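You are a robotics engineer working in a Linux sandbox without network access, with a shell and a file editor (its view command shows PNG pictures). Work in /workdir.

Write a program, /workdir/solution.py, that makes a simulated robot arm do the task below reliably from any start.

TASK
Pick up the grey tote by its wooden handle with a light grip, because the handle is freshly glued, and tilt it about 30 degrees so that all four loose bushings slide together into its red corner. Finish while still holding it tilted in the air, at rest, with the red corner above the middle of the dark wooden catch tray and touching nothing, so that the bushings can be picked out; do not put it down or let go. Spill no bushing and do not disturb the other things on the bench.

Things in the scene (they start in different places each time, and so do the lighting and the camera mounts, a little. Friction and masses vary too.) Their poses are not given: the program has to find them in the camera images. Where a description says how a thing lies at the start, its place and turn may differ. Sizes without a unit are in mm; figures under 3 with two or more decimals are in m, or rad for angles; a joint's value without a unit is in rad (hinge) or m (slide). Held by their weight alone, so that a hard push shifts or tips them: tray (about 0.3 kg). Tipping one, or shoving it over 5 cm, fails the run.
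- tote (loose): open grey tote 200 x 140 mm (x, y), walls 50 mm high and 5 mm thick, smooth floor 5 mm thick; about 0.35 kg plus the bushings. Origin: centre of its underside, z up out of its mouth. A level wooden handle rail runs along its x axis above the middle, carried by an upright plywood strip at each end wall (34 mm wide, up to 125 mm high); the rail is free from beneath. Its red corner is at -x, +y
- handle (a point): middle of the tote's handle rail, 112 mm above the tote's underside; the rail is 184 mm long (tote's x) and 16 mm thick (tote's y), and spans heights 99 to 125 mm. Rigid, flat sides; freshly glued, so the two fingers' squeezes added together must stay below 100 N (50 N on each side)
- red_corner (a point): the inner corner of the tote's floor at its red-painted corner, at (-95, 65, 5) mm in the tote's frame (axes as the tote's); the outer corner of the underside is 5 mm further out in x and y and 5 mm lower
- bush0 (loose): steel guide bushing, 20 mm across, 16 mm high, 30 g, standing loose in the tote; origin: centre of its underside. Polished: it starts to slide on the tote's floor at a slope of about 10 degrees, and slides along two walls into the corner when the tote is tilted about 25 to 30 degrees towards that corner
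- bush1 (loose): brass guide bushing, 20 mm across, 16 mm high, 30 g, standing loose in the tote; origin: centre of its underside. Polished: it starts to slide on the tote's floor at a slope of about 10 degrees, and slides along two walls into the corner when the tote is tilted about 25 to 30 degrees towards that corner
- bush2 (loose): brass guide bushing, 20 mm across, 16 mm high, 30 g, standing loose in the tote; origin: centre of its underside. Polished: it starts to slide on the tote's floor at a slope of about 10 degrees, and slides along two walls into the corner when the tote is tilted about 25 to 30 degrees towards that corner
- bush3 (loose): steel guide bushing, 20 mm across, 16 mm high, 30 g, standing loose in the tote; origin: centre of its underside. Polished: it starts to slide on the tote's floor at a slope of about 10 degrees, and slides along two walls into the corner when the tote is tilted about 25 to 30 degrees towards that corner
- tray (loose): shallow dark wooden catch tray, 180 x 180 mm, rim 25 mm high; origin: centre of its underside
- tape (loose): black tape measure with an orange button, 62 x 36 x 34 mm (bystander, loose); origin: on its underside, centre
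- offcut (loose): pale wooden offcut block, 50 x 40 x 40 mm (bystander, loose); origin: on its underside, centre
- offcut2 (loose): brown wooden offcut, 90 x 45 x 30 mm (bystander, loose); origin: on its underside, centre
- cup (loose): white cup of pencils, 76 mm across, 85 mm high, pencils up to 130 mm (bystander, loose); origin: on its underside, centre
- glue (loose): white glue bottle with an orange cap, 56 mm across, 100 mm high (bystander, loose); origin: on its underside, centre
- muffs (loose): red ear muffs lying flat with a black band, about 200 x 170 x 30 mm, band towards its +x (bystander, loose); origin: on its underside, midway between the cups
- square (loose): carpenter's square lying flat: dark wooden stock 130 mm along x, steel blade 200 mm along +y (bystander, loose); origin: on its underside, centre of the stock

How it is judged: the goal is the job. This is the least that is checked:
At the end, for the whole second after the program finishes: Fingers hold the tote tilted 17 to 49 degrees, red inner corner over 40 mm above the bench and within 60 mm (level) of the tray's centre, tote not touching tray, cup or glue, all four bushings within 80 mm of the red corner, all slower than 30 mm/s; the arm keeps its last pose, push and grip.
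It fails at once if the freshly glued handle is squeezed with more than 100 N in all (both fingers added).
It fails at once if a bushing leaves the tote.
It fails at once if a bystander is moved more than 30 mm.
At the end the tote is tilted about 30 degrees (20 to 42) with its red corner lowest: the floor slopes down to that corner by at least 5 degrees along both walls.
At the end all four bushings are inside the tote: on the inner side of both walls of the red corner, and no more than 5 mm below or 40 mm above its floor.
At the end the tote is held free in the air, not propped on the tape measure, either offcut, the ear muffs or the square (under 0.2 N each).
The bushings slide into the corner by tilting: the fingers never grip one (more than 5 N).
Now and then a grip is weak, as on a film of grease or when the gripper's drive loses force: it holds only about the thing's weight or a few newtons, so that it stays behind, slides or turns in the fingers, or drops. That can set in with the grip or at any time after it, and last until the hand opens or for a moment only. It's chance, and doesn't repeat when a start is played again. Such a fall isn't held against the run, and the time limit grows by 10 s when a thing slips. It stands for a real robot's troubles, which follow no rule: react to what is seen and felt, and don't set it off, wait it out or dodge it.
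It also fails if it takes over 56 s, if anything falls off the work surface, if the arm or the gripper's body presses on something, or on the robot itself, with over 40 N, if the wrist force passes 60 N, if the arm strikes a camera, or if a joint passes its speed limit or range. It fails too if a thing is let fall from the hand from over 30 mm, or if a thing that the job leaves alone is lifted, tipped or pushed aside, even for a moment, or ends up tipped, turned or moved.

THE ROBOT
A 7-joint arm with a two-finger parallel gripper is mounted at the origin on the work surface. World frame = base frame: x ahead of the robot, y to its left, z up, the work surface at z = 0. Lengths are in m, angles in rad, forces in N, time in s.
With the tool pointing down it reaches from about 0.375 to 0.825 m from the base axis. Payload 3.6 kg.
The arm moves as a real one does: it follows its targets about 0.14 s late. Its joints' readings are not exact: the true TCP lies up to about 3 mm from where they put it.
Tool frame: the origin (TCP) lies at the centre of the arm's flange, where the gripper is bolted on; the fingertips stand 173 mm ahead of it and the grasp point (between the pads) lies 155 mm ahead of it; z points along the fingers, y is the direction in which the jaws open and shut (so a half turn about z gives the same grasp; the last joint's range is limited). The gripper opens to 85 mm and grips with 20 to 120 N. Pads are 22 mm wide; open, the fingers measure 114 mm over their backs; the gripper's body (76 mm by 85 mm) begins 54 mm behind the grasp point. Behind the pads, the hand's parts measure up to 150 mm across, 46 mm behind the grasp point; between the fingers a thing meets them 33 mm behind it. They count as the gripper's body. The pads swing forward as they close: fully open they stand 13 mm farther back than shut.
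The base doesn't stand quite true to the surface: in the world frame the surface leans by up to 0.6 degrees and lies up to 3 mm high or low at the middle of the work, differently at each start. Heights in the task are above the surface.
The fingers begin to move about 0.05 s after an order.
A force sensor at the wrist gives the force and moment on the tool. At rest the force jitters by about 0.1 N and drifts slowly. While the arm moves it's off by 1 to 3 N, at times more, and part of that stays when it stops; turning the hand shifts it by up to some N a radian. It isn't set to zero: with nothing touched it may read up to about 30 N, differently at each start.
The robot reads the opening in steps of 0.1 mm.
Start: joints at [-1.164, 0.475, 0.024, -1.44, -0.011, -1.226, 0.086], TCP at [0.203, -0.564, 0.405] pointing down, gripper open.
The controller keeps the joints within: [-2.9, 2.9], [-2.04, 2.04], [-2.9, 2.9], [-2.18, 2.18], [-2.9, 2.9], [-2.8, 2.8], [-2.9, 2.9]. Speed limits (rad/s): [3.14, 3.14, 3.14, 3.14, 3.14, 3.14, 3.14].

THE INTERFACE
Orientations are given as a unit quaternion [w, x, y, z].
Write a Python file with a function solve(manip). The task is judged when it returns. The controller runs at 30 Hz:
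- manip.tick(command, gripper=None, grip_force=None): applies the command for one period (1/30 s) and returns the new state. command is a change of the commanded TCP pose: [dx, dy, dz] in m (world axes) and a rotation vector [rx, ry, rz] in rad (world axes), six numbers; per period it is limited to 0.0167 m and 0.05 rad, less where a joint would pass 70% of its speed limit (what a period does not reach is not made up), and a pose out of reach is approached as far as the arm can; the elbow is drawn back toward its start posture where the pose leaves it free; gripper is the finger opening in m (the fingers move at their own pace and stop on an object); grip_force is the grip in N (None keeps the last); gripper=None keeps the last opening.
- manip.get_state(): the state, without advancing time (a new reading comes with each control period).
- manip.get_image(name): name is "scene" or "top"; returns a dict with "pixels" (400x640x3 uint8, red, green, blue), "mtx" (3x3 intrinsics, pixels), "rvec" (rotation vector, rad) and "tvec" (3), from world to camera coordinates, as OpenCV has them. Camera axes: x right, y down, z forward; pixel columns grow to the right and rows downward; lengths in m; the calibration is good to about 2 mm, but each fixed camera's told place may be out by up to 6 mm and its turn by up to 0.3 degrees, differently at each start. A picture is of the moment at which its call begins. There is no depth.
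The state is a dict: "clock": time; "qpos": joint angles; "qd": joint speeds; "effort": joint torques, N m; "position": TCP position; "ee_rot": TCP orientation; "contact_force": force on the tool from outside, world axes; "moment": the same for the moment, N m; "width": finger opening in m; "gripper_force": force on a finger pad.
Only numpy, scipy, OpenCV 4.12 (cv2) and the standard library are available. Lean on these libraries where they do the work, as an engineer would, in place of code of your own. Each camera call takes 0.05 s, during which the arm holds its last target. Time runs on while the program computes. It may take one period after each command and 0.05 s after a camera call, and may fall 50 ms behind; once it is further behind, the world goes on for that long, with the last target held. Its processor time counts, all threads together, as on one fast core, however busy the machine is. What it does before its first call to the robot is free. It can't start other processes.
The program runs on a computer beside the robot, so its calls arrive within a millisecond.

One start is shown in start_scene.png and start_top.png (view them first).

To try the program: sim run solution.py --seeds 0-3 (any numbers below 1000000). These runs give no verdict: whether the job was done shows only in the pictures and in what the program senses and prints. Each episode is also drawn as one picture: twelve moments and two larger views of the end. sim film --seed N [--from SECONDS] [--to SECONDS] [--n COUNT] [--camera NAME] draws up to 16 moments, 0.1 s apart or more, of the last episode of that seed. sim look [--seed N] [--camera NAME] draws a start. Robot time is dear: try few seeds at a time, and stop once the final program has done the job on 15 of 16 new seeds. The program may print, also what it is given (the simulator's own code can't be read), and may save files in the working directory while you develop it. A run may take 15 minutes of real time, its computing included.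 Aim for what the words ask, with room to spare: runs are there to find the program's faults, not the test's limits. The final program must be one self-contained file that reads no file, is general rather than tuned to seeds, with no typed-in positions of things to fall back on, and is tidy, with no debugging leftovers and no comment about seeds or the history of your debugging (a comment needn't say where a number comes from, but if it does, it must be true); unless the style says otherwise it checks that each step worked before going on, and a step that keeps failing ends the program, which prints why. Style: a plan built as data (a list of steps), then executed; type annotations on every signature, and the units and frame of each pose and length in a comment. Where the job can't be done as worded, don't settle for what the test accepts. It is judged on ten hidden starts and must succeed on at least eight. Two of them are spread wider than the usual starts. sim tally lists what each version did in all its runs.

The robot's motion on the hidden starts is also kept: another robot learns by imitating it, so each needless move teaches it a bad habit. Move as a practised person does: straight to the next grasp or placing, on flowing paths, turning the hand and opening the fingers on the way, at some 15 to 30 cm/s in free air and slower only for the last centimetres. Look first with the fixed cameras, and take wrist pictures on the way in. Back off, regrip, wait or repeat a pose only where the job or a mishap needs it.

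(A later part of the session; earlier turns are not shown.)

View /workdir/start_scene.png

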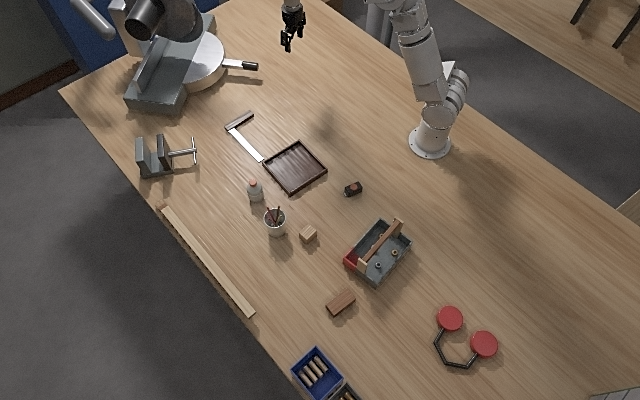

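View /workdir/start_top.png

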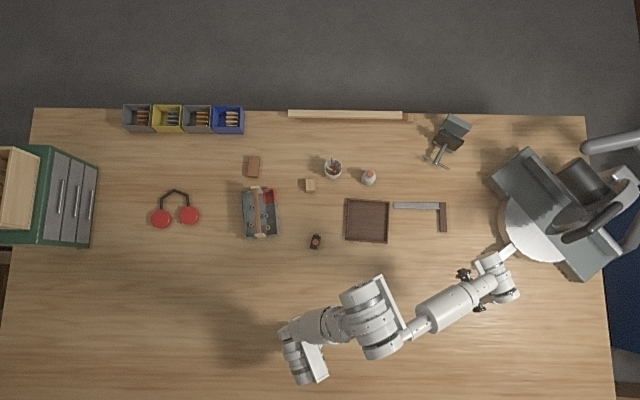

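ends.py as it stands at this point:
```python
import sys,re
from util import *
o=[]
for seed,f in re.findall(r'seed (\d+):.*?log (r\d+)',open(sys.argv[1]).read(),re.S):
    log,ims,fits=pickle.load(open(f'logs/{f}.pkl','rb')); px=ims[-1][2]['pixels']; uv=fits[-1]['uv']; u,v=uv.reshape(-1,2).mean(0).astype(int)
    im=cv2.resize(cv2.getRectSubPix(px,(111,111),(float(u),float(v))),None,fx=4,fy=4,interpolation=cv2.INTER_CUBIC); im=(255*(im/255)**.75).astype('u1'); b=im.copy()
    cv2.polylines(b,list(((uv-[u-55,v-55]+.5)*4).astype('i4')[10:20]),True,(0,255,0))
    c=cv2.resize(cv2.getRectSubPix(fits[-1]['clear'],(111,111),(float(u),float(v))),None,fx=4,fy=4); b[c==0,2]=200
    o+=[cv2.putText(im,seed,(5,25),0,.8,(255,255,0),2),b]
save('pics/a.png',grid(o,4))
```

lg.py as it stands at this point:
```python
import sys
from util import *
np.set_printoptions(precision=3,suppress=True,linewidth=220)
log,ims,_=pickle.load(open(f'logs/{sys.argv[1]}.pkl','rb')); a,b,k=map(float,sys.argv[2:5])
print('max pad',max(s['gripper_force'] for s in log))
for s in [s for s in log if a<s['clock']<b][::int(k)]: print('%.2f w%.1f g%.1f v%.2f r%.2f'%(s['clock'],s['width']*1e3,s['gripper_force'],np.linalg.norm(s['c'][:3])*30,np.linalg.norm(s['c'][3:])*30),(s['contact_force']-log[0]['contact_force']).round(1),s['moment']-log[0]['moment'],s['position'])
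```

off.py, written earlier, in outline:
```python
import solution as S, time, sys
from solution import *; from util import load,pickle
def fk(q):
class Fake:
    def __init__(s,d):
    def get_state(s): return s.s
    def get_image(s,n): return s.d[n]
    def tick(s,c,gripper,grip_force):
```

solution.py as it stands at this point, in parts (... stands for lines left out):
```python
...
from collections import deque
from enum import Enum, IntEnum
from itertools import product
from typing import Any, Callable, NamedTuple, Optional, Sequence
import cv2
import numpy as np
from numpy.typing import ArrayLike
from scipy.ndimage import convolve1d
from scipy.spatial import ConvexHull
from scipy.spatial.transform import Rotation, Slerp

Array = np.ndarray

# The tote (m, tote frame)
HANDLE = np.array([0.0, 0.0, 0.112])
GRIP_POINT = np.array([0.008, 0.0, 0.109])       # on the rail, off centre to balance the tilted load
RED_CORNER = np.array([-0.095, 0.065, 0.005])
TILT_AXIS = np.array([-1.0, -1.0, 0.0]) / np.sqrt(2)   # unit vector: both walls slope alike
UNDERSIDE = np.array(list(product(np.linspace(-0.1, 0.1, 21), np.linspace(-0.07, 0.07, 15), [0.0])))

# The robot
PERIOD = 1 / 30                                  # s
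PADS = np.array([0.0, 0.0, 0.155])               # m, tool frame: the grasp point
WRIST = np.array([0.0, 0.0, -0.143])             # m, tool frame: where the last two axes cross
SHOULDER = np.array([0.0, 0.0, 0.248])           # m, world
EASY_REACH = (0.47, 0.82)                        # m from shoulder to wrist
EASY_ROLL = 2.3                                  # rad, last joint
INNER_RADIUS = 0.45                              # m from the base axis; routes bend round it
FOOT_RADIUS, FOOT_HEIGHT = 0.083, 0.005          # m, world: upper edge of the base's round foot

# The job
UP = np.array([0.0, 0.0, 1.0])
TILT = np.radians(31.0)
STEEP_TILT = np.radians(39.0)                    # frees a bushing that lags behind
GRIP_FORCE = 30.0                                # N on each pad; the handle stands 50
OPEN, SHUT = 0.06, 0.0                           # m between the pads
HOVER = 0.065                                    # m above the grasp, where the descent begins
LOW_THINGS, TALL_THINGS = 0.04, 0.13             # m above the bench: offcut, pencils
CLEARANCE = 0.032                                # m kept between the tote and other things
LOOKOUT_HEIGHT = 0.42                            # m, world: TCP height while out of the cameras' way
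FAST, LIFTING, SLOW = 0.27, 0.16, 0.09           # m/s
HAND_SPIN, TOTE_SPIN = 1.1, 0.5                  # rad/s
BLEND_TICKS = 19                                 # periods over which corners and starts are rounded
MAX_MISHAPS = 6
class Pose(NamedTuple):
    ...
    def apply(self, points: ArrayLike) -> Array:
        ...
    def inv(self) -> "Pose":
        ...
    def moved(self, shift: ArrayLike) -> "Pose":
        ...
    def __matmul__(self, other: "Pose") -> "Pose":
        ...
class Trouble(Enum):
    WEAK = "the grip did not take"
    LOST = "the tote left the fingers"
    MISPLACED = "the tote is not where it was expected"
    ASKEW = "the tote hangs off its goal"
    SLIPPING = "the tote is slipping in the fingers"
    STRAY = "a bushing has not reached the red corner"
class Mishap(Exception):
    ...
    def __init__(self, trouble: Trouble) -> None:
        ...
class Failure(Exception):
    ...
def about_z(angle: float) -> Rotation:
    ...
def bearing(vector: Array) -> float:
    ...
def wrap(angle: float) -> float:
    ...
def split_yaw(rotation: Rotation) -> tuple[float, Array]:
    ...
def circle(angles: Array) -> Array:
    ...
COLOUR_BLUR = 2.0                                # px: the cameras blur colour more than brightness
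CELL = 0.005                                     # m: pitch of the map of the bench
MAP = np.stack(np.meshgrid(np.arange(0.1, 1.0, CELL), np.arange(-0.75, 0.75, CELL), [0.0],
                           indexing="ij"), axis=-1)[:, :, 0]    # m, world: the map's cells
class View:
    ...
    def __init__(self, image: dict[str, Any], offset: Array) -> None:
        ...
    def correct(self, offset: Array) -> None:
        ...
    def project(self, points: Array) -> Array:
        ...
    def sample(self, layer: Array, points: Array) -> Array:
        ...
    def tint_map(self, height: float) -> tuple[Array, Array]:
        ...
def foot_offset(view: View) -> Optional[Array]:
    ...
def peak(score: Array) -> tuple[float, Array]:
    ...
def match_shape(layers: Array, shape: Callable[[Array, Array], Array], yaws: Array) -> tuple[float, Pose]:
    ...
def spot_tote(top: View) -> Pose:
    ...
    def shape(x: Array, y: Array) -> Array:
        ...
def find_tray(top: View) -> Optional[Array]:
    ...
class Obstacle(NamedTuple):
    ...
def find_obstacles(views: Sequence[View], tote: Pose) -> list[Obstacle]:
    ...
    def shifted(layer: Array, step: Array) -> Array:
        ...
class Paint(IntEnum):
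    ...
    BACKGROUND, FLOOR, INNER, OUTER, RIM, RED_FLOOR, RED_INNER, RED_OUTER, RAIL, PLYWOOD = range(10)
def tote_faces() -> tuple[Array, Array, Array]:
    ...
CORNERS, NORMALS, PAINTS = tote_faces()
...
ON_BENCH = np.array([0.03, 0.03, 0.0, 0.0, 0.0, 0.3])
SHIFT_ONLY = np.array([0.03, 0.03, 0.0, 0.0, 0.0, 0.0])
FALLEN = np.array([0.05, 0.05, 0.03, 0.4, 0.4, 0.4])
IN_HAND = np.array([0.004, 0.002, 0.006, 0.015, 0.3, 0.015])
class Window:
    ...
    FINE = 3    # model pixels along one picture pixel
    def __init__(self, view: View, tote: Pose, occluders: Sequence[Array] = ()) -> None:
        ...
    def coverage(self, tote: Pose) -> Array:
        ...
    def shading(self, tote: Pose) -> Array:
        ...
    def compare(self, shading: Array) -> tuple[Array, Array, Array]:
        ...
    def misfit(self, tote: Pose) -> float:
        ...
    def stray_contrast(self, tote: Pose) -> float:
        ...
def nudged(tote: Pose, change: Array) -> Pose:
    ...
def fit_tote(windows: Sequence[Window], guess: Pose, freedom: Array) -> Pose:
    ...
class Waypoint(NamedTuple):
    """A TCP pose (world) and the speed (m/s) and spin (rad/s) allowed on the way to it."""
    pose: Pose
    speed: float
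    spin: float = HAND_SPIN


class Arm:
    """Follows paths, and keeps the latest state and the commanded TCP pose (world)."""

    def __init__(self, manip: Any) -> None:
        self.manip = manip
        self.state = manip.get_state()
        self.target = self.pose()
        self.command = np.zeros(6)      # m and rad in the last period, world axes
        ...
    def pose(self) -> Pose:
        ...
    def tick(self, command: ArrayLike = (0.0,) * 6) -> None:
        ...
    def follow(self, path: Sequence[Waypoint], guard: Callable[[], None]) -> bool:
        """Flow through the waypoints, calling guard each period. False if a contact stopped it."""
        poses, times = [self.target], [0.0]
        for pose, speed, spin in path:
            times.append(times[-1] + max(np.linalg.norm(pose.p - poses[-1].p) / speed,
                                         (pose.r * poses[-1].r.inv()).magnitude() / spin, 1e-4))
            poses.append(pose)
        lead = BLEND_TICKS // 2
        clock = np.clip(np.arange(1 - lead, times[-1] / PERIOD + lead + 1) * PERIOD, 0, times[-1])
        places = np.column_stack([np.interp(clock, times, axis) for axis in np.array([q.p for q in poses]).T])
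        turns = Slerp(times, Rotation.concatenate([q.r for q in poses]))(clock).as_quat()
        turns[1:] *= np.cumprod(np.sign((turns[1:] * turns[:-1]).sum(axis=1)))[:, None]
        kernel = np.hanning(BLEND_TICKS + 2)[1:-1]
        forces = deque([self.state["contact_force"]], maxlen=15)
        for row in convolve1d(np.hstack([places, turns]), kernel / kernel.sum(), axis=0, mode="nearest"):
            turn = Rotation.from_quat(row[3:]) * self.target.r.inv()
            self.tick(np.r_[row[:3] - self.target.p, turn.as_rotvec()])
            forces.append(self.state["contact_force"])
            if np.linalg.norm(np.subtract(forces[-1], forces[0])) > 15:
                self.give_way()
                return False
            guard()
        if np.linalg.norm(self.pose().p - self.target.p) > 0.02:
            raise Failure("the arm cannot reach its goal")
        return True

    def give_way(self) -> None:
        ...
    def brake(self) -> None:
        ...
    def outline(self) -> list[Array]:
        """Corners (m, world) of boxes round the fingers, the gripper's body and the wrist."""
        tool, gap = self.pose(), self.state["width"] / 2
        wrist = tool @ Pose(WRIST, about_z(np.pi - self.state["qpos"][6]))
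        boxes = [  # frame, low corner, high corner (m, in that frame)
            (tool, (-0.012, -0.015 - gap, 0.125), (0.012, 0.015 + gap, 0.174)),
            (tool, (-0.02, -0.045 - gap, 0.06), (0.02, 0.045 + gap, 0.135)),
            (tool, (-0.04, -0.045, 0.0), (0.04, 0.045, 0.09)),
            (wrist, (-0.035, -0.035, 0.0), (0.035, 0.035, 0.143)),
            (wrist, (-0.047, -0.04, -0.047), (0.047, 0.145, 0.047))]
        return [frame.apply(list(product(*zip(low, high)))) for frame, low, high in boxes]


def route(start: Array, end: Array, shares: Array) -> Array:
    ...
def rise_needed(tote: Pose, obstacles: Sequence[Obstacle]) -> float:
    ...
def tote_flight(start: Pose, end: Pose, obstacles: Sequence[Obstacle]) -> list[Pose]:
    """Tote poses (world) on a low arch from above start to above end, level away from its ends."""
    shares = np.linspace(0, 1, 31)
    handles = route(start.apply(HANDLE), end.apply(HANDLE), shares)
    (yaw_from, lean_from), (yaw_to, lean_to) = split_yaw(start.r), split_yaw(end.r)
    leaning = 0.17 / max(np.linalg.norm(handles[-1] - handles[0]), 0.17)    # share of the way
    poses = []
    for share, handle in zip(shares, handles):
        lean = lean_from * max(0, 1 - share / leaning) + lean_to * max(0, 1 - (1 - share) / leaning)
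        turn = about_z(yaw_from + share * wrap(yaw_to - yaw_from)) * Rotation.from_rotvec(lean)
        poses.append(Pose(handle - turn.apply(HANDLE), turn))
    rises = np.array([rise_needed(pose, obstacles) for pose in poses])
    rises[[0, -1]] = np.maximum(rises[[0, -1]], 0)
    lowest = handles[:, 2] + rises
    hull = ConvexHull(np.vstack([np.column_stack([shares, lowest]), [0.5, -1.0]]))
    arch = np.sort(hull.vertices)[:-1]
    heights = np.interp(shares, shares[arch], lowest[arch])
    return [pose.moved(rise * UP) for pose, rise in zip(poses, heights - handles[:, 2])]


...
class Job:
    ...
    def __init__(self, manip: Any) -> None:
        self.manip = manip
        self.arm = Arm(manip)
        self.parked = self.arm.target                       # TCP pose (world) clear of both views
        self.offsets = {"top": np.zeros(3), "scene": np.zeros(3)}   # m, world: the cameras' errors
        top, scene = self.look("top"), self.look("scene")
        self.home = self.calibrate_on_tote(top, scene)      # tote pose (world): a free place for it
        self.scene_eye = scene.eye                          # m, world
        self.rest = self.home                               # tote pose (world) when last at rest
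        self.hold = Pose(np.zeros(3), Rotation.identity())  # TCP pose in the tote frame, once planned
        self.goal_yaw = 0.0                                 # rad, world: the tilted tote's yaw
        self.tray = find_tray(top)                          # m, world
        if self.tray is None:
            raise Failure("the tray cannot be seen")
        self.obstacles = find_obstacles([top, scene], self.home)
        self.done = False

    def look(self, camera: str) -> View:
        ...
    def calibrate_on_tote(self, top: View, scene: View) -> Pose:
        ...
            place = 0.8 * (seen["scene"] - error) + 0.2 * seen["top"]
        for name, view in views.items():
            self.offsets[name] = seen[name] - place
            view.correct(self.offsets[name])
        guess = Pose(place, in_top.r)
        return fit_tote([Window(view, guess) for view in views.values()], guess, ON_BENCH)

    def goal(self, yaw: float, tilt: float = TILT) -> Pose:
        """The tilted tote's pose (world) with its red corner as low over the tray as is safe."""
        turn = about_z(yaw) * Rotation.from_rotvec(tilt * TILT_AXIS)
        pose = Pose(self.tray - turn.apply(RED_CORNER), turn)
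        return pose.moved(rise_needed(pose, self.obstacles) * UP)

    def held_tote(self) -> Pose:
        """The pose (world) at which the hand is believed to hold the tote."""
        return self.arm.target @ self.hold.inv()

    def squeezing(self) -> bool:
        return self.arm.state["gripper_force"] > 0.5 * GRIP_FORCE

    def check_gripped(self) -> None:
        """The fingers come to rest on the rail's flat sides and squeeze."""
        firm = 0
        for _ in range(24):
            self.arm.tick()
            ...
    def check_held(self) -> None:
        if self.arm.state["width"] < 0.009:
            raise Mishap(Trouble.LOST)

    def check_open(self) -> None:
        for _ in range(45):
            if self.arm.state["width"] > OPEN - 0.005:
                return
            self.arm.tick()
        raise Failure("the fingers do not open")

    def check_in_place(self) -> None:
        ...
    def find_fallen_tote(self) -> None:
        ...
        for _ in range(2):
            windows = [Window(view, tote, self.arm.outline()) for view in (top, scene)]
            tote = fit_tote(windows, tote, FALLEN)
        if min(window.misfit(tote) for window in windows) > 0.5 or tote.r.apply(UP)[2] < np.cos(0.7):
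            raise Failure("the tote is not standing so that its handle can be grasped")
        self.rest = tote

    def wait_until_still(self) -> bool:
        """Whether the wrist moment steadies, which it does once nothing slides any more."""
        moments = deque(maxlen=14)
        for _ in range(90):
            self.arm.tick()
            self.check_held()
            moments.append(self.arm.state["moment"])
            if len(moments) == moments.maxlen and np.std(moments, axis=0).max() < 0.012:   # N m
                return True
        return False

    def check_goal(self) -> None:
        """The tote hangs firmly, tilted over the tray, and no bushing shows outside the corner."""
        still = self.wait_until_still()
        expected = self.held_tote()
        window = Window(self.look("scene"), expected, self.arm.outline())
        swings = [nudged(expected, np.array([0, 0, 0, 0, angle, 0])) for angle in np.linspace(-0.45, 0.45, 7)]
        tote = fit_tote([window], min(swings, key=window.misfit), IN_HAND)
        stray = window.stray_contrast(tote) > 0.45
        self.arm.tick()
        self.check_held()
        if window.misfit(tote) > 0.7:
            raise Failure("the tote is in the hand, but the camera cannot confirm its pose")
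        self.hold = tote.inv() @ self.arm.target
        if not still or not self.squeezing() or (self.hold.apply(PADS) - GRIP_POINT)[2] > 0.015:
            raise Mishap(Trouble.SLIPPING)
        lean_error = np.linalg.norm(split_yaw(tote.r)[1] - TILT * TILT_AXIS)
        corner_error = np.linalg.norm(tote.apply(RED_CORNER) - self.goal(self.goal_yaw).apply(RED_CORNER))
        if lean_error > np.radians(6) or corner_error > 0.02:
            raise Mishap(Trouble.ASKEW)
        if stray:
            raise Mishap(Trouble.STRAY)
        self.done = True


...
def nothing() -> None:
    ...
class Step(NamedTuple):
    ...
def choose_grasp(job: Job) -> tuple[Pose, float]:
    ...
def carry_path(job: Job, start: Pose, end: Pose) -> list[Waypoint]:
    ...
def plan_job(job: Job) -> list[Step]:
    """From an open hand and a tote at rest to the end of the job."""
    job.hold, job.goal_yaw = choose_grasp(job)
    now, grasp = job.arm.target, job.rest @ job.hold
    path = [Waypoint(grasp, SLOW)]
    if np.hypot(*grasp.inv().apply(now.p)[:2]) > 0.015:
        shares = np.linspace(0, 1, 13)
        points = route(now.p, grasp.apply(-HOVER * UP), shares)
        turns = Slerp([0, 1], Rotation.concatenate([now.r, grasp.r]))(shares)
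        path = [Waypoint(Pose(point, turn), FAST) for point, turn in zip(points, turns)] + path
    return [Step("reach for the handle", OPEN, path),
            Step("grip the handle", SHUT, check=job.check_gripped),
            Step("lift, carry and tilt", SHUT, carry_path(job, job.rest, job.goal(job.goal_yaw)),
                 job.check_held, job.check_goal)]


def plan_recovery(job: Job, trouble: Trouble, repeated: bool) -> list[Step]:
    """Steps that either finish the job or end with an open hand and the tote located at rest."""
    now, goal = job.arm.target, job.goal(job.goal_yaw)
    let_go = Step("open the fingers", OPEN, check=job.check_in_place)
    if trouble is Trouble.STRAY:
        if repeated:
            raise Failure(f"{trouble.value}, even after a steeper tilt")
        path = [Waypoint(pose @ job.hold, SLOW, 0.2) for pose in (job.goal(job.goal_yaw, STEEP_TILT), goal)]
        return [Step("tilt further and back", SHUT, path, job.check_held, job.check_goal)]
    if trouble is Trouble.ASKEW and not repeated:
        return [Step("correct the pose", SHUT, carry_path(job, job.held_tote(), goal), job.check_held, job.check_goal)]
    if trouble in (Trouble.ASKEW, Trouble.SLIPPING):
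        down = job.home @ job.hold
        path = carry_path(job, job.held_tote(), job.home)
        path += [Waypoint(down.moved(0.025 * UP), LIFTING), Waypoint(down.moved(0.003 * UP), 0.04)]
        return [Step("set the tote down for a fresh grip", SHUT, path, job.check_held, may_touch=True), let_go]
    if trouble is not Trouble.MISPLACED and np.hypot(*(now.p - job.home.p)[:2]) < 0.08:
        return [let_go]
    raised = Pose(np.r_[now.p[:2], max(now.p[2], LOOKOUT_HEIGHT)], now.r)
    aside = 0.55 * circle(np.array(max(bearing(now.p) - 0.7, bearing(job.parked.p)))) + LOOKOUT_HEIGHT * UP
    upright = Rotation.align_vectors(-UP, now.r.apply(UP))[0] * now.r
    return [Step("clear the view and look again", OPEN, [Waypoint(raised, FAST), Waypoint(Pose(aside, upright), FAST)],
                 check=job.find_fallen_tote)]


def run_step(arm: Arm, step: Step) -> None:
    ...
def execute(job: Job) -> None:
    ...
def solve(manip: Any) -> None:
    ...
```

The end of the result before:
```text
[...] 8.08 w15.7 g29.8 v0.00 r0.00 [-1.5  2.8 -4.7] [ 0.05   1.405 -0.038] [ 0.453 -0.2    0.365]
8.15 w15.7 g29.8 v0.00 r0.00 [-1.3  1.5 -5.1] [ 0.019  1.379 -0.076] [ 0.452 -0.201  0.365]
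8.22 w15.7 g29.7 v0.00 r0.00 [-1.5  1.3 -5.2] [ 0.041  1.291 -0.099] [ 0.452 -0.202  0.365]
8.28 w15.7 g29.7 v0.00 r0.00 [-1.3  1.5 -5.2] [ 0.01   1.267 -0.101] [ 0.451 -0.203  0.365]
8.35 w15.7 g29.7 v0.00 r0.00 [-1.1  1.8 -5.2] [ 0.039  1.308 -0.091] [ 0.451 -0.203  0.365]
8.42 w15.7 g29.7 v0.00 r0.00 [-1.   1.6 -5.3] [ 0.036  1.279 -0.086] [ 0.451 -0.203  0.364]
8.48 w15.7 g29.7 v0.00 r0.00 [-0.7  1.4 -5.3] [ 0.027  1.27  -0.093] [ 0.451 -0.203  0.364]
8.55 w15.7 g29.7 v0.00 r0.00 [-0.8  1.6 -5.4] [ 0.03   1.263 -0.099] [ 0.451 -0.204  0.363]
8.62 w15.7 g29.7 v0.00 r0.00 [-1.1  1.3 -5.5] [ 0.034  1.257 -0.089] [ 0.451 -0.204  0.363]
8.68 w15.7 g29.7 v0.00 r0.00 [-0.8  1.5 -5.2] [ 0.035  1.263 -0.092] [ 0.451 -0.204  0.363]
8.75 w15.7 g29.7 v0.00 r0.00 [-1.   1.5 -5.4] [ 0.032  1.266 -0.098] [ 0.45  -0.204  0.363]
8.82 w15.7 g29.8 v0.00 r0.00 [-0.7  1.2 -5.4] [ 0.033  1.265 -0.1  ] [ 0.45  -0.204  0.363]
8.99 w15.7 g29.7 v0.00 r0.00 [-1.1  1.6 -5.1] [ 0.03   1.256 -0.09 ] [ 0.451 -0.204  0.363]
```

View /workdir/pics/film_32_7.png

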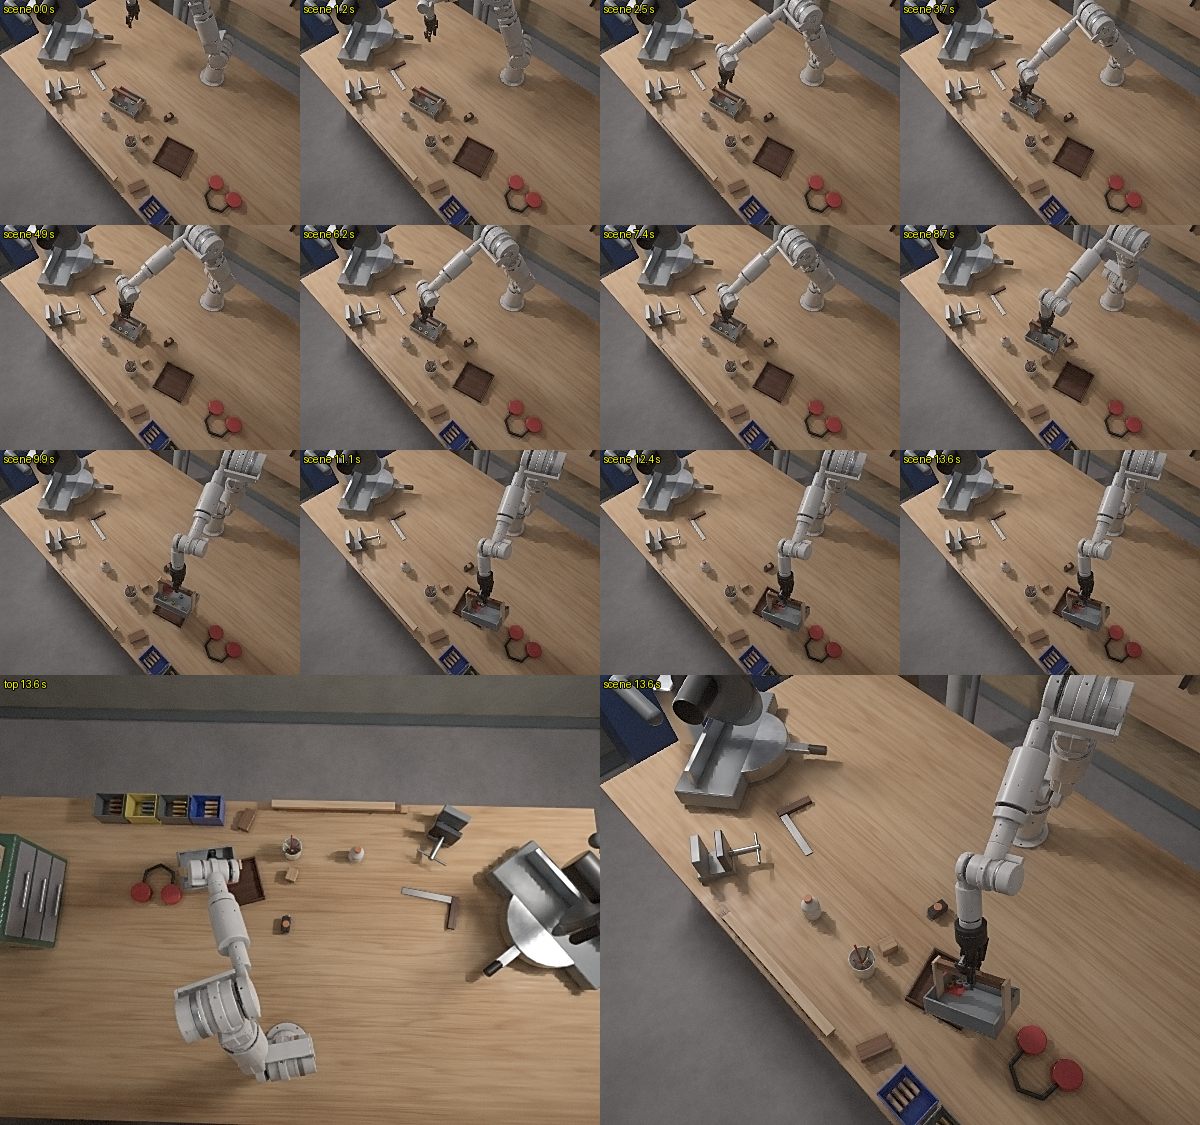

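```bash
cd /workdir; python3 - <<'E'
s=open('solution.py').read()
def rep(a,b):
    global s
    assert s.count(a)==1,a
    s=s.replace(a,b)
rep('''STEEP_TILT = np.radians(39.0)                    # frees a bushing that lags behind
''','''SWEEP = np.radians([[-35, -5, 0], [-25, -28, 0]])   # leans that bring in a bushing left behind
''')
rep('''TILT = np.radians(31.0)
''','''LEAN = np.radians([-22, -22, 0])                 # rotation vector, tote axes: 31 degrees to the corner
''')
rep('''TILT_AXIS = np.array([-1.0, -1.0, 0.0]) / np.sqrt(2)   # unit vector: both walls slope alike
''','')
rep("tilt: float = TILT","lean: Array = LEAN"); rep("tilt * TILT_AXIS","lean"); rep("TILT * TILT_AXIS","LEAN")
rep('''        path = [Waypoint(pose @ job.hold, SLOW, 0.2) for pose in (job.goal(job.goal_yaw, STEEP_TILT), goal)]
''','''        path = [Waypoint(job.goal(job.goal_yaw, lean) @ job.hold, LIFTING, 0.3) for lean in (*SWEEP, LEAN)]
''')
rep('''    """Tote poses (world) on a low arch from above start to above end, level away from its ends."""
''','''    """Tote poses (world) on a low arch from above start to above end, level away from its ends.

    The tote leans towards its long wall first, so that the bushings pass the handle's upright,
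    which juts out of the end wall, before they slide towards that wall.
    """
''')
rep('''        lean = lean_from * max(0, 1 - share / leaning) + lean_to * max(0, 1 - (1 - share) / leaning)
''','''        undone, done = (np.clip((progress - np.array([0, 0.35, 0])) / 0.65, 0, 1)
                        for progress in (share / leaning, 1 - (1 - share) / leaning))
        lean = lean_from * (1 - undone) + lean_to * done
''')
rep("0.17 / max(np.linalg.norm(handles[-1] - handles[0]), 0.17)","0.2 / max(np.linalg.norm(handles[-1] - handles[0]), 0.2)")
rep('''    def squeezing(self) -> bool:
        return self.arm.state["gripper_force"] > 0.5 * GRIP_FORCE
''','''    def squeezing(self) -> bool:
        return self.arm.state["gripper_force"] > 0.7 * GRIP_FORCE
''')
rep('''            raise Mishap(Trouble.LOST)

''','''            raise Mishap(Trouble.LOST)

    def check_firm(self) -> None:
        """The rail is between the fingers and their squeeze has not sagged."""
        self.check_held()
        self.slack_periods = 0 if self.squeezing() else self.slack_periods + 1
        if self.slack_periods > 8:
            raise Mishap(Trouble.SLIPPING)

''')
rep('''        self.done = False
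''','''        self.slack_periods = 0
        self.done = False
''')
rep('''        """Whether the wrist moment steadies, which it does once nothing slides any more."""
        moments = deque(maxlen=14)
        for _ in range(90):
            self.arm.tick()
            self.check_held()
            moments.append(self.arm.state["moment"])
            if len(moments) == moments.maxlen and np.std(moments, axis=0).max() < 0.012:   # N m
                return True
        return False
''','''        """The hand comes to rest, and the wrist moment steadies as the bushings stop sliding."""
        steady = [0.0008] * 3 + [0.018] * 3                 # standard deviations, m and N m
        readings = deque(maxlen=15)
        for _ in range(120):
            self.arm.tick()
            self.check_firm()
            readings.append(np.r_[self.arm.state["position"], self.arm.state["moment"]])
            if len(readings) == readings.maxlen and (np.std(readings, axis=0) < steady).all():
                return
        raise Mishap(Trouble.SLIPPING)
''')
rep("def wait_until_still(self) -> bool:","def check_still(self) -> None:")
rep("still = self.wait_until_still()","self.check_still()"); rep("if not still or not self.squeezing()","if not self.squeezing()")
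s=s.replace("job.check_held, job.check_goal","job.check_firm, job.check_goal")
rep('''        down = job.home @ job.hold
        path = carry_path(job, job.held_tote(), job.home)
        path += [Waypoint(down.moved(0.025 * UP), LIFTING), Waypoint(down.moved(0.003 * UP), 0.04)]
''','''        down = job.home @ job.hold
        path = carry_path(job, job.held_tote(), job.home) if np.hypot(*(now.p - down.p)[:2]) > 0.015 else []
        path += [Waypoint(down.moved(0.03 * UP), LIFTING), Waypoint(down.moved(0.003 * UP), 0.04)]
''')
rep("(tool, (-0.02, -0.045 - gap, 0.06), (0.02, 0.045 + gap, 0.135))","(tool, (-0.02, -0.07, 0.06), (0.02, 0.07, 0.13))")
open('solution.py','w').write(s)
E
OPENBLAS_NUM_THREADS=1 python3 off.py | cut -d']' -f4- ; python3 - <<'E'
import pickle,numpy as np
from scipy.spatial.transform import Rotation as R
for f in ('e515','e444'):
    L=pickle.load(open(f'/workdir/logs/{f}.pkl','rb'))[0][-45:]
    P=np.array([s['position']+R.from_quat(s['ee_rot'],scalar_first=True).apply([0,0,.26]) for s in L]); print((np.linalg.norm(P[2:]-P[:-2],axis=1)*15e3).round())
E
t(){ (cat solution.py wrap.py; echo "$2") > fault.py; sim run fault.py --seeds $1; }
( t 8 'FAULT=lambda n,g: 0.03 if 58<n<66 else g'
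t 9 'FAULT=lambda n,g: 0.03 if 125<n<133 else g'
t 10 'FAULT=lambda n,g: 0.017 if 118<n<121 else g'
t 11 '_cg=Job.check_goal; _q=[Trouble.SLIPPING,Trouble.STRAY]
def _f(s):
    _cg(s)
    if _q: s.done=False; raise Mishap(_q.pop())
Job.check_goal=_f' ) | tee out.txt; python3 ends.py out.txt
```

View /workdir/pics/a.png

```text
 6.9 0 [-1.936 -1.44  -0.816  0.533  0.94 ] 0.86 [0.086 0.072 0.001] [0.213 0.163 0.067 0.067]
 7.0 0 [-1.764 -1.415 -0.851  1.299  0.568] 0.81 [0.16  0.072 0.001] [0.128 0.038 0.334 0.041]
 7.1 0 [-1.95  -1.44  -0.515  1.688  1.541] 0.87 [0.089 0.072 0.001] [0.199 0.075 0.091 0.044]
 6.2 0 [-1.87  -1.44  -0.566  0.876  0.637] 0.81 [0.15  0.096 0.001] [0.036 0.036 0.221 0.039]
 7.4 0 [-1.969 -1.44  -0.616  2.211  1.411] 0.86 [0.089 0.072 0.001] [0.457 0.191 0.092 0.039]
 6.5 20 [-1.737 -1.147 -0.877  1.961  0.759] 0.89 [0.097 0.072 0.001] [0.077 0.076 0.248 0.128]
 7.7 0 [-1.918 -0.981 -0.844  1.088  0.748] 0.83 [0.163 0.122 0.001] [0.459 0.19  0.129 0.034]
 6.7 0 [-1.655 -1.433 -0.701  1.658  0.692] 0.81 [0.157 0.072 0.001] [0.062 0.043 0.144 0.034]
 7.5 0 [-1.928 -1.313 -0.807  1.147  0.883] 0.88 [0.094 0.072 0.001] [0.346 0.105 0.167 0.055]
 7.0 0 [-1.657 -1.405 -0.77   1.488  0.693] 0.82 [0.162 0.072 0.001] [0.033 0.033 0.096 0.032]
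 7.7 0 [-1.939 -1.444 -0.805  1.854  0.935] 0.89 [0.096 0.072 0.001] [0.349 0.101 0.2   0.124]
 7.3 0 [-1.924 -1.444 -0.666  2.321  1.138] 1.0 [0.162 0.072 0.   ] [0.351 0.058 0.038 0.028]
 6.9 0 [-1.685 -1.44  -0.909  1.532  0.607] 0.81 [0.161 0.072 0.001] [0.063 0.063 0.111 0.032]
 6.7 0 [-1.99  -1.44  -0.558  1.805  0.78 ] 0.96 [0.131 0.072 0.   ] [0.033 0.03  0.191 0.125]
 6.4 0 [-1.853 -1.44  -0.681  1.491  0.638] 0.89 [0.096 0.072 0.001] [0.055 0.055 0.225 0.052]
 7.6 30 [-1.949 -1.44  -0.795  1.793  0.872] 0.82 [0.162 0.072 0.001] [0.363 0.042 0.088 0.036]
 6.4 0 [-1.7   -1.44  -0.886  1.079  0.651] 0.9 [0.099 0.072 0.001] [0.043 0.036 0.245 0.073]
 7.8 -20 [-1.923 -1.44  -0.826  2.236  0.765] 0.89 [0.096 0.072 0.001] [0.326 0.175 0.121 0.092]
 7.1 0 [-1.813 -1.435 -0.571  1.052  0.65 ] 0.81 [0.162 0.072 0.001] [0.049 0.049 0.126 0.03 ]
 6.8 0 [-2.003 -1.44  -0.644  0.961  0.851] 0.89 [0.099 0.072 0.001] [0.081 0.081 0.235 0.067]
 6.4 0 [-1.887 -1.44  -0.917  1.374  0.814] 0.89 [0.097 0.072 0.001] [0.075 0.06  0.156 0.068]
 7.3 0 [-1.933 -1.44  -0.833  1.42   1.   ] 0.82 [0.147 0.072 0.001] [0.288 0.126 0.117 0.041]
 6.4 0 [-1.761 -1.298 -0.853  1.552  0.587] 0.88 [0.095 0.072 0.001] [0.045 0.045 0.123 0.037]
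 7.8 0 [-2.003 -1.44  -0.814  1.097  0.557] 0.88 [0.093 0.072 0.001] [0.441 0.103 0.234 0.133]
[5. 4. 3. 3. 4. 4. 3. 3. 3. 2. 2. 4. 3. 2. 2. 2. 2. 2. 1. 3. 7. 7. 6. 5.
 4. 2. 2. 2. 2. 2. 2. 1. 1. 1. 1. 1. 0. 0. 0. 0. 0. 0. 0.]
[33. 32. 27.  7. 17. 24. 20. 15. 12.  9.  8.  8.  7.  6.  6.  5.  6.  8.
 10.  8.  5.  3.  4.  5.  5.  6.  9.  8.  6.  5.  4.  4.  3.  3.  3.  2.
  2.  2.  2.  1.  1.  1.  1.]
seed 8: ran (17.62 s, 0.81 s of it while the program computed)
  peaks (forces smoothed over 0.04 s; joint_speed as a share of its limit): {'wrist_N': 8.95, 'joint_speed': 0.28}
  printed:
    7.2 s, lift, carry and tilt: the tote is slipping in the fingers
    7.3 s, set the tote down for a fresh grip: the tote left the fingers
    fit misfit [0.18, 0.19] stray 0.30 [ 6.4 15.9 10. ] [-15.1   0.3  -1. ]
    fit misfit [0.17, 0.2] stray 0.29 [1.3 1.  0.8] [-1.7  1.  -0.1]
    13.5 s, lift, carry and tilt: the tote hangs off its goal
    fit misfit [0.19] stray 0.25 [0.3 0.8 1.5] [0.8 0.1 0. ]
    Done: tilted 30 degrees, red corner 81 mm above the bench and 3 mm from the tray's middle
    log r828603
seed 8 drawn, picture: /workdir/pics/film_33_8.png
1 run
seed 9: ran (19.35 s, 0.9 s of it while the program computed)
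  peaks (forces smoothed over 0.04 s; joint_speed as a share of its limit): {'wrist_N': 6.26, 'joint_speed': 0.21}
  printed:
    8.3 s, lift, carry and tilt: the tote is slipping in the fingers
    8.6 s, set the tote down for a fresh grip: the tote left the fingers
    fit misfit [0.18, 0.34] stray 0.20 [-9.1 16.9 21.5] [-5.6 -4.5 -2.2]
    fit misfit [0.18, 0.14] stray 0.10 [3.  1.4 9.8] [ 3.4  2.8 -0.1]
    fit misfit [0.24] stray 0.22 [-1.3  0.1 -6. ] [ 0.1 -1.   0.1]
    Done: tilted 32 degrees, red corner 74 mm above the bench and 4 mm from the tray's middle
    log r401150
seed 9 drawn, picture: /workdir/pics/film_34_9.png
1 run
seed 10: ran (11.85 s, 0.3 s of it while the program computed)
  peaks (forces smoothed over 0.04 s; joint_speed as a share of its limit): {'wrist_N': 8.76, 'joint_speed': 0.3}
  printed:
    fit misfit [0.34] stray 0.19 [ -3.5  -0.7 -11.9] [ 0.1  0.5 -0.3]
    Done: tilted 31 degrees, red corner 69 mm above the bench and 4 mm from the tray's middle
    log r775128
seed 10 drawn, picture: /workdir/pics/film_35_10.png
1 run
seed 11: ran (24.99 s, 0.56 s of it while the program computed)
  peaks (forces smoothed over 0.04 s; joint_speed as a share of its limit): {'wrist_N': 5.55, 'joint_speed': 0.4}
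  printed:
    fit misfit [0.28] stray 0.08 [-0.6  1.  -1.9] [0.4 0.3 0. ]
    9.5 s, lift, carry and tilt: a bushing has not reached the red corner
    fit misfit [0.28] stray 0.02 [ 1.4  1.4 -2.3] [ 0.3 -0.6  0.3]
    14.5 s, tilt further and back: the tote is slipping in the fingers
    fit misfit [0.11] stray 0.06 [ 0.  -1.4  0. ] [0.  0.  0.1]
    fit misfit [0.28] stray 0.29 [ 3.   1.5 -3.2] [0.4 0.5 0.3]
    Done: tilted 30 degrees, red corner 78 mm above the bench and 3 mm from the tray's middle
    log r361650
seed 11 drawn, picture: /workdir/pics/film_36_11.png
1 run
```

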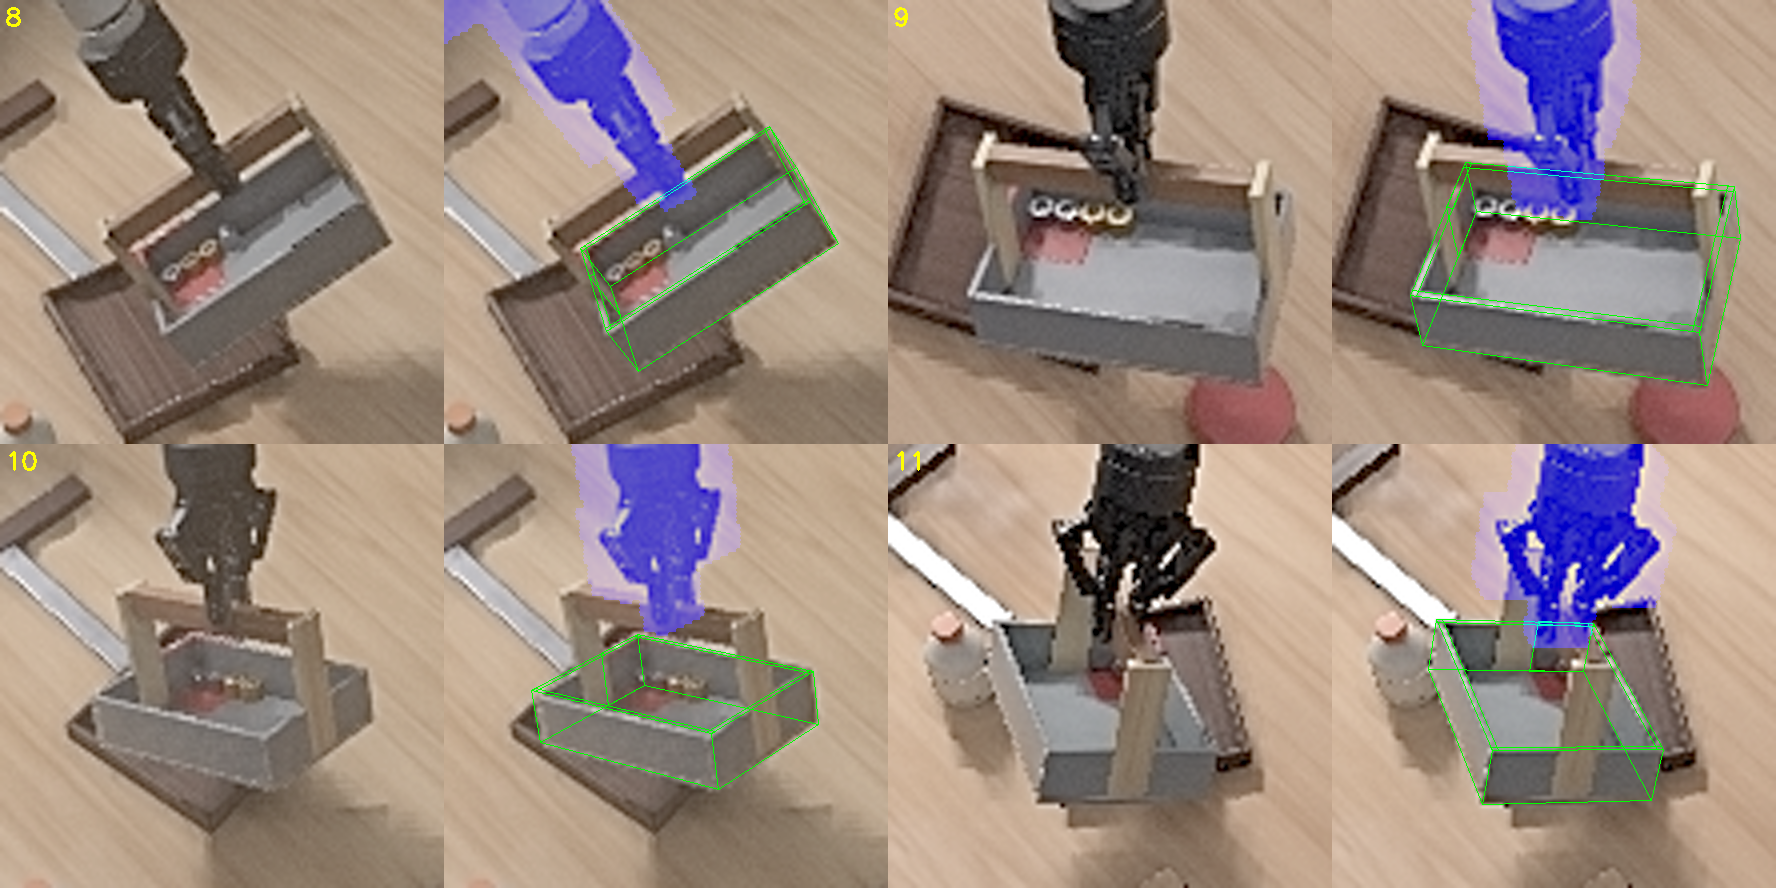

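```bash
cd /workdir; python3 lg.py r828603 12.6 13.7 1; python3 - <<'E'
import pickle,glob,numpy as np
from scipy.ndimage import median_filter
for f in sorted(glob.glob('/workdir/logs/r*.pkl')):
    L=pickle.load(open(f,'rb'))[0]; F=np.array([s['contact_force'] for s in L]); M=median_filter(F,(3,1))
    print(f[-11:],'raw %.1f median %.1f pad %.1f'%(np.linalg.norm(F[14:]-F[:-14],axis=1).max(),np.linalg.norm(M[12:]-M[:-12],axis=1).max(),max(s['gripper_force'] for s in L)),np.std([s['moment'] for s in L[-8:]],0).round(3))
E
```

View /workdir/pics/film_33_8.png

```text
max pad 32.453582882881165
12.62 w58.6 g0.0 v0.00 r0.00 [ 2.4 -0.7 -0.5] [-0.197  0.217 -0.034] [ 0.468 -0.161  0.269]
12.66 w54.1 g0.0 v0.00 r0.00 [ 2.2 -0.8 -0.7] [-0.201  0.222 -0.033] [ 0.468 -0.161  0.268]
12.69 w49.3 g0.0 v0.00 r0.00 [ 2.4 -0.8 -0.6] [-0.201  0.223 -0.036] [ 0.468 -0.161  0.268]
12.72 w44.3 g0.0 v0.00 r0.00 [ 2.6 -0.9 -0.6] [-0.194  0.228 -0.034] [ 0.468 -0.162  0.268]
12.76 w39.3 g0.0 v0.00 r0.00 [ 2.6 -0.9 -0.6] [-0.197  0.225 -0.04 ] [ 0.468 -0.162  0.268]
12.79 w34.3 g0.0 v0.00 r0.00 [ 2.5 -1.  -0.5] [-0.199  0.226 -0.036] [ 0.468 -0.162  0.268]
12.82 w29.3 g0.0 v0.00 r0.00 [ 2.5 -1.  -0.6] [-0.201  0.231 -0.04 ] [ 0.468 -0.162  0.268]
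12.86 w24.3 g0.0 v0.00 r0.00 [ 2.6 -1.1 -0.6] [-0.195  0.223 -0.039] [ 0.468 -0.162  0.268]
12.89 w19.2 g1.3 v0.00 r0.00 [ 2.4 -1.   0.1] [ 0.014  0.132 -0.024] [ 0.468 -0.162  0.268]
12.93 w15.8 g30.7 v0.00 r0.00 [ 2.9 -0.6  7.5] [-0.256  0.226  0.022] [ 0.468 -0.161  0.268]
12.96 w15.8 g30.5 v0.00 r0.00 [ 2.8 -0.5  9.1] [-0.136  0.17   0.049] [ 0.468 -0.161  0.268]
12.99 w15.8 g29.8 v0.00 r0.00 [ 2.8 -0.5  7.4] [-0.177  0.163  0.057] [ 0.467 -0.161  0.268]
13.03 w15.8 g30.1 v0.00 r0.00 [ 3.2 -0.2  8.7] [-0.088  0.12   0.046] [ 0.467 -0.161  0.268]
13.06 w15.8 g30.0 v0.01 r0.00 [ 3.  -0.2  7.6] [-0.14   0.141  0.04 ] [ 0.467 -0.161  0.268]
13.09 w15.8 g30.0 v0.01 r0.00 [3.1 0.  8.1] [-0.101  0.122  0.042] [ 0.467 -0.161  0.268]
13.12 w15.8 g29.9 v0.02 r0.00 [ 3.2 -0.2  7.9] [-0.105  0.117  0.047] [ 0.467 -0.161  0.268]
13.16 w15.8 g29.7 v0.03 r0.00 [3.2 0.2 8. ] [-0.087  0.115  0.05 ] [ 0.467 -0.161  0.268]
13.19 w15.8 g29.6 v0.04 r0.00 [3.2 0.2 8. ] [-0.052  0.095  0.057] [ 0.467 -0.161  0.268]
13.22 w15.8 g29.0 v0.06 r0.00 [ 4.1 -0.5  6.2] [-0.229 -0.048  0.   ] [ 0.467 -0.161  0.268]
13.26 w15.8 g29.0 v0.07 r0.00 [ 5.  -1.2  2.3] [-0.472 -0.09  -0.041] [ 0.467 -0.161  0.269]
13.29 w15.7 g29.1 v0.09 r0.00 [ 4.1 -0.6 -2.4] [-0.549 -0.002 -0.074] [ 0.467 -0.162  0.269]
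13.32 w15.7 g29.2 v0.10 r0.00 [ 2.5 -0.1 -5.8] [-0.55   0.275 -0.031] [ 0.466 -0.162  0.269]
13.36 w15.7 g29.2 v0.12 r0.00 [ 2.1 -0.7 -7.4] [-0.475  0.479 -0.009] [ 0.466 -0.162  0.271]
13.39 w15.7 g29.2 v0.23 r0.00 [-1.8  0.7 -5.5] [-0.291  0.757  0.036] [ 0.465 -0.162  0.273]
13.43 w15.7 g29.2 v0.23 r0.00 [ 0.2  0.1 -3.3] [-0.243  0.612  0.057] [ 0.465 -0.162  0.276]
13.46 w15.7 g29.3 v0.00 r0.00 [ 2.  -0.8 -2. ] [-0.353  0.322 -0.04 ] [ 0.466 -0.162  0.277]
13.49 w15.7 g29.3 v0.00 r0.00 [ 2.2 -1.4 -7.6] [-0.579  0.34  -0.053] [ 0.467 -0.163  0.276]
13.53 w15.7 g29.4 v0.00 r0.00 [ 3.2 -2.  -4.5] [-0.421  0.372 -0.043] [ 0.467 -0.163  0.276]
13.56 w15.7 g29.4 v0.01 r0.00 [ 3.5 -1.7 -5.1] [-0.528  0.209 -0.091] [ 0.467 -0.163  0.276]
13.59 w15.7 g29.3 v0.01 r0.00 [ 2.7 -0.9 -5.3] [-0.467  0.386 -0.041] [ 0.467 -0.163  0.275]
13.62 w15.7 g29.3 v0.02 r0.00 [ 2.4 -0.7 -5.3] [-0.447  0.424 -0.036] [ 0.467 -0.163  0.274]
13.66 w15.7 g29.3 v0.03 r0.00 [ 2.  -0.5 -5.7] [-0.438  0.432 -0.033] [ 0.467 -0.162  0.274]
13.69 w15.7 g29.3 v0.04 r0.00 [ 2.2 -0.4 -6. ] [-0.44   0.414 -0.034] [ 0.466 -0.162  0.274]
r361650.pkl raw 13.0 median 9.5 pad 31.1 [0.008 0.009 0.004]
r401150.pkl raw 12.0 median 10.7 pad 31.4 [0.004 0.006 0.003]
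r488824.pkl raw 6.3 median 6.2 pad 31.5 [0.003 0.003 0.004]
r489105.pkl raw 6.4 median 5.9 pad 30.3 [0.004 0.009 0.004]
r508587.pkl raw 12.2 median 8.7 pad 30.9 [0.004 0.002 0.004]
r531048.pkl raw 12.7 median 9.6 pad 32.0 [0.005 0.003 0.003]
r694526.pkl raw 6.7 median 6.8 pad 29.9 [0.005 0.015 0.004]
r721638.pkl raw 6.3 median 5.8 pad 29.9 [0.004 0.005 0.004]
r775128.pkl raw 20.0 median 5.6 pad 32.5 [0.002 0.008 0.005]
r828603.pkl raw 16.4 median 14.5 pad 32.5 [0.007 0.005 0.004]
```

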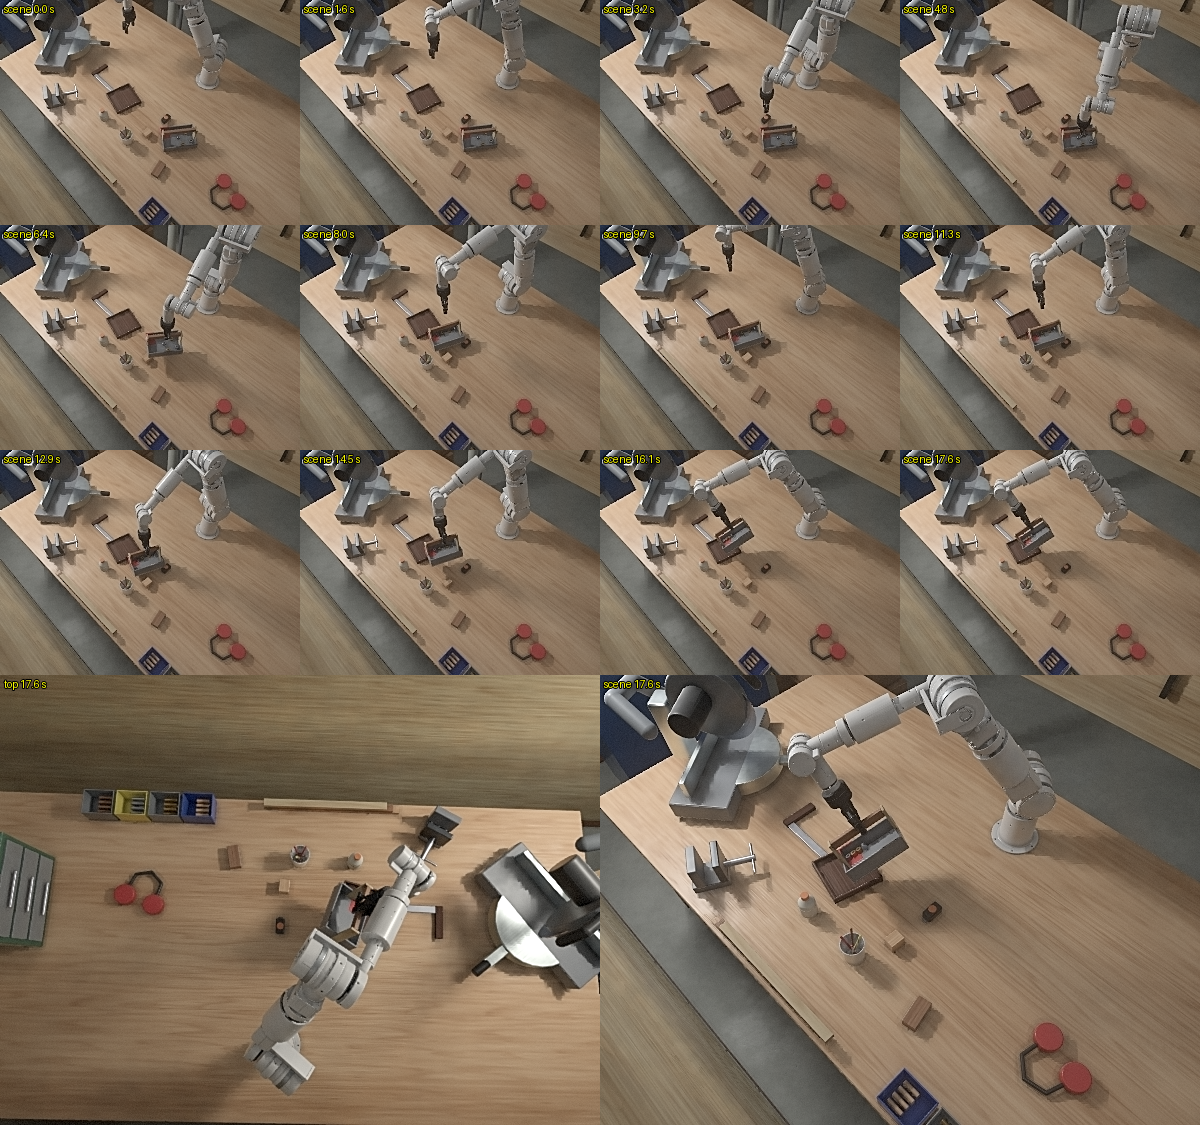

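```bash
cd /workdir; python3 - <<'E'
s=open('solution.py').read()
def rep(a,b):
    global s
    assert s.count(a)==1,a
    s=s.replace(a,b)
rep('''        forces = deque([self.state["contact_force"]], maxlen=15)
''','''        forces = deque([self.state["contact_force"]] * 3, maxlen=15)
''')
rep('''            if np.linalg.norm(np.subtract(forces[-1], forces[0])) > 15:
''','''            if bumped(np.array(forces)):
''')
rep('''class Arm:
''','''def bumped(forces: Array) -> bool:
    """Whether recent wrist forces (N, world) show a push, as opposed to a knock or added weight."""
    change = np.median(forces[-3:], axis=0) - np.median(forces[:3], axis=0)
    return bool(np.linalg.norm([change[0], change[1], max(change[2], 0.0)]) > CONTACT_FORCE)


class Arm:
''')
rep('''OPEN, SHUT =''','''CONTACT_FORCE = 13.0                             # N of push on the wrist that stops a move
OPEN, SHUT =''')
rep("window.stray_contrast(tote) > 0.45","window.stray_contrast(tote) > 0.5")
open('solution.py','w').write(s)
E
cat > stress.py <<'E'
from off import *
rng=np.random.default_rng(int(sys.argv[1])); d=load(0); j=Job(Fake(d)); n=0; T=[]
while n<70:
    a=np.array([rng.uniform(.36,.72),rng.uniform(.05,.45),0]); b=np.array([rng.uniform(.36,.72),-rng.uniform(.05,.45),0])
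    if rng.random()<.5: a,b=b,a
    if np.linalg.norm(a-b)<.25 or not all(.41<np.linalg.norm(x)<.78 for x in (a,b)): continue
    n+=1; m=Fake(d); j.arm=Arm(m); j.home=j.rest=Pose(a,about_z(rng.uniform(-3.14,3.14))); j.tray=b; j.obstacles=j.obstacles[:1]
    r=dry(j,m); q=r['q']; T.append(r['T'])
    if q[0]<-2.11 or q[1]>-.5 or q[2]>-.3 or q[3]>2.7 or q[4]>1.8: print(a[:2],b[:2],r['T'],r['swing'],q)
print('max T',max(T))
E
for i in 1 2 3 4; do OPENBLAS_NUM_THREADS=1 python3 stress.py $i & done; wait
```

```text
[ 0.402 -0.095] [0.694 0.299] 6.7 -30 [-2.161 -0.769 -0.689  0.684  0.95 ]
[ 0.419 -0.06 ] [0.601 0.327] 6.7 0 [-2.137 -1.243 -0.696  0.671  0.661]
max T 9.8
max T 9.8
[0.428 0.072] [ 0.459 -0.313] 7.1 0 [-2.114 -1.381 -0.708  1.364  0.681]
[0.4   0.128] [ 0.384 -0.382] 7.7 0 [-2.148 -1.359 -0.693  0.839  0.831]
[ 0.484 -0.332] [0.39 0.28] 7.3 -10 [-2.119 -1.44  -0.593  1.448  0.979]
max T 10.0
[0.373 0.202] [ 0.522 -0.324] 8.1 0 [-2.136 -1.107 -0.698  0.667  0.789]
[0.395 0.145] [ 0.48  -0.357] 7.6 0 [-2.136 -1.236 -0.696  0.998  0.904]
[0.381 0.163] [ 0.561 -0.278] 7.9 20 [-2.135 -1.44  -0.696  1.706  0.856]
max T 9.9
```

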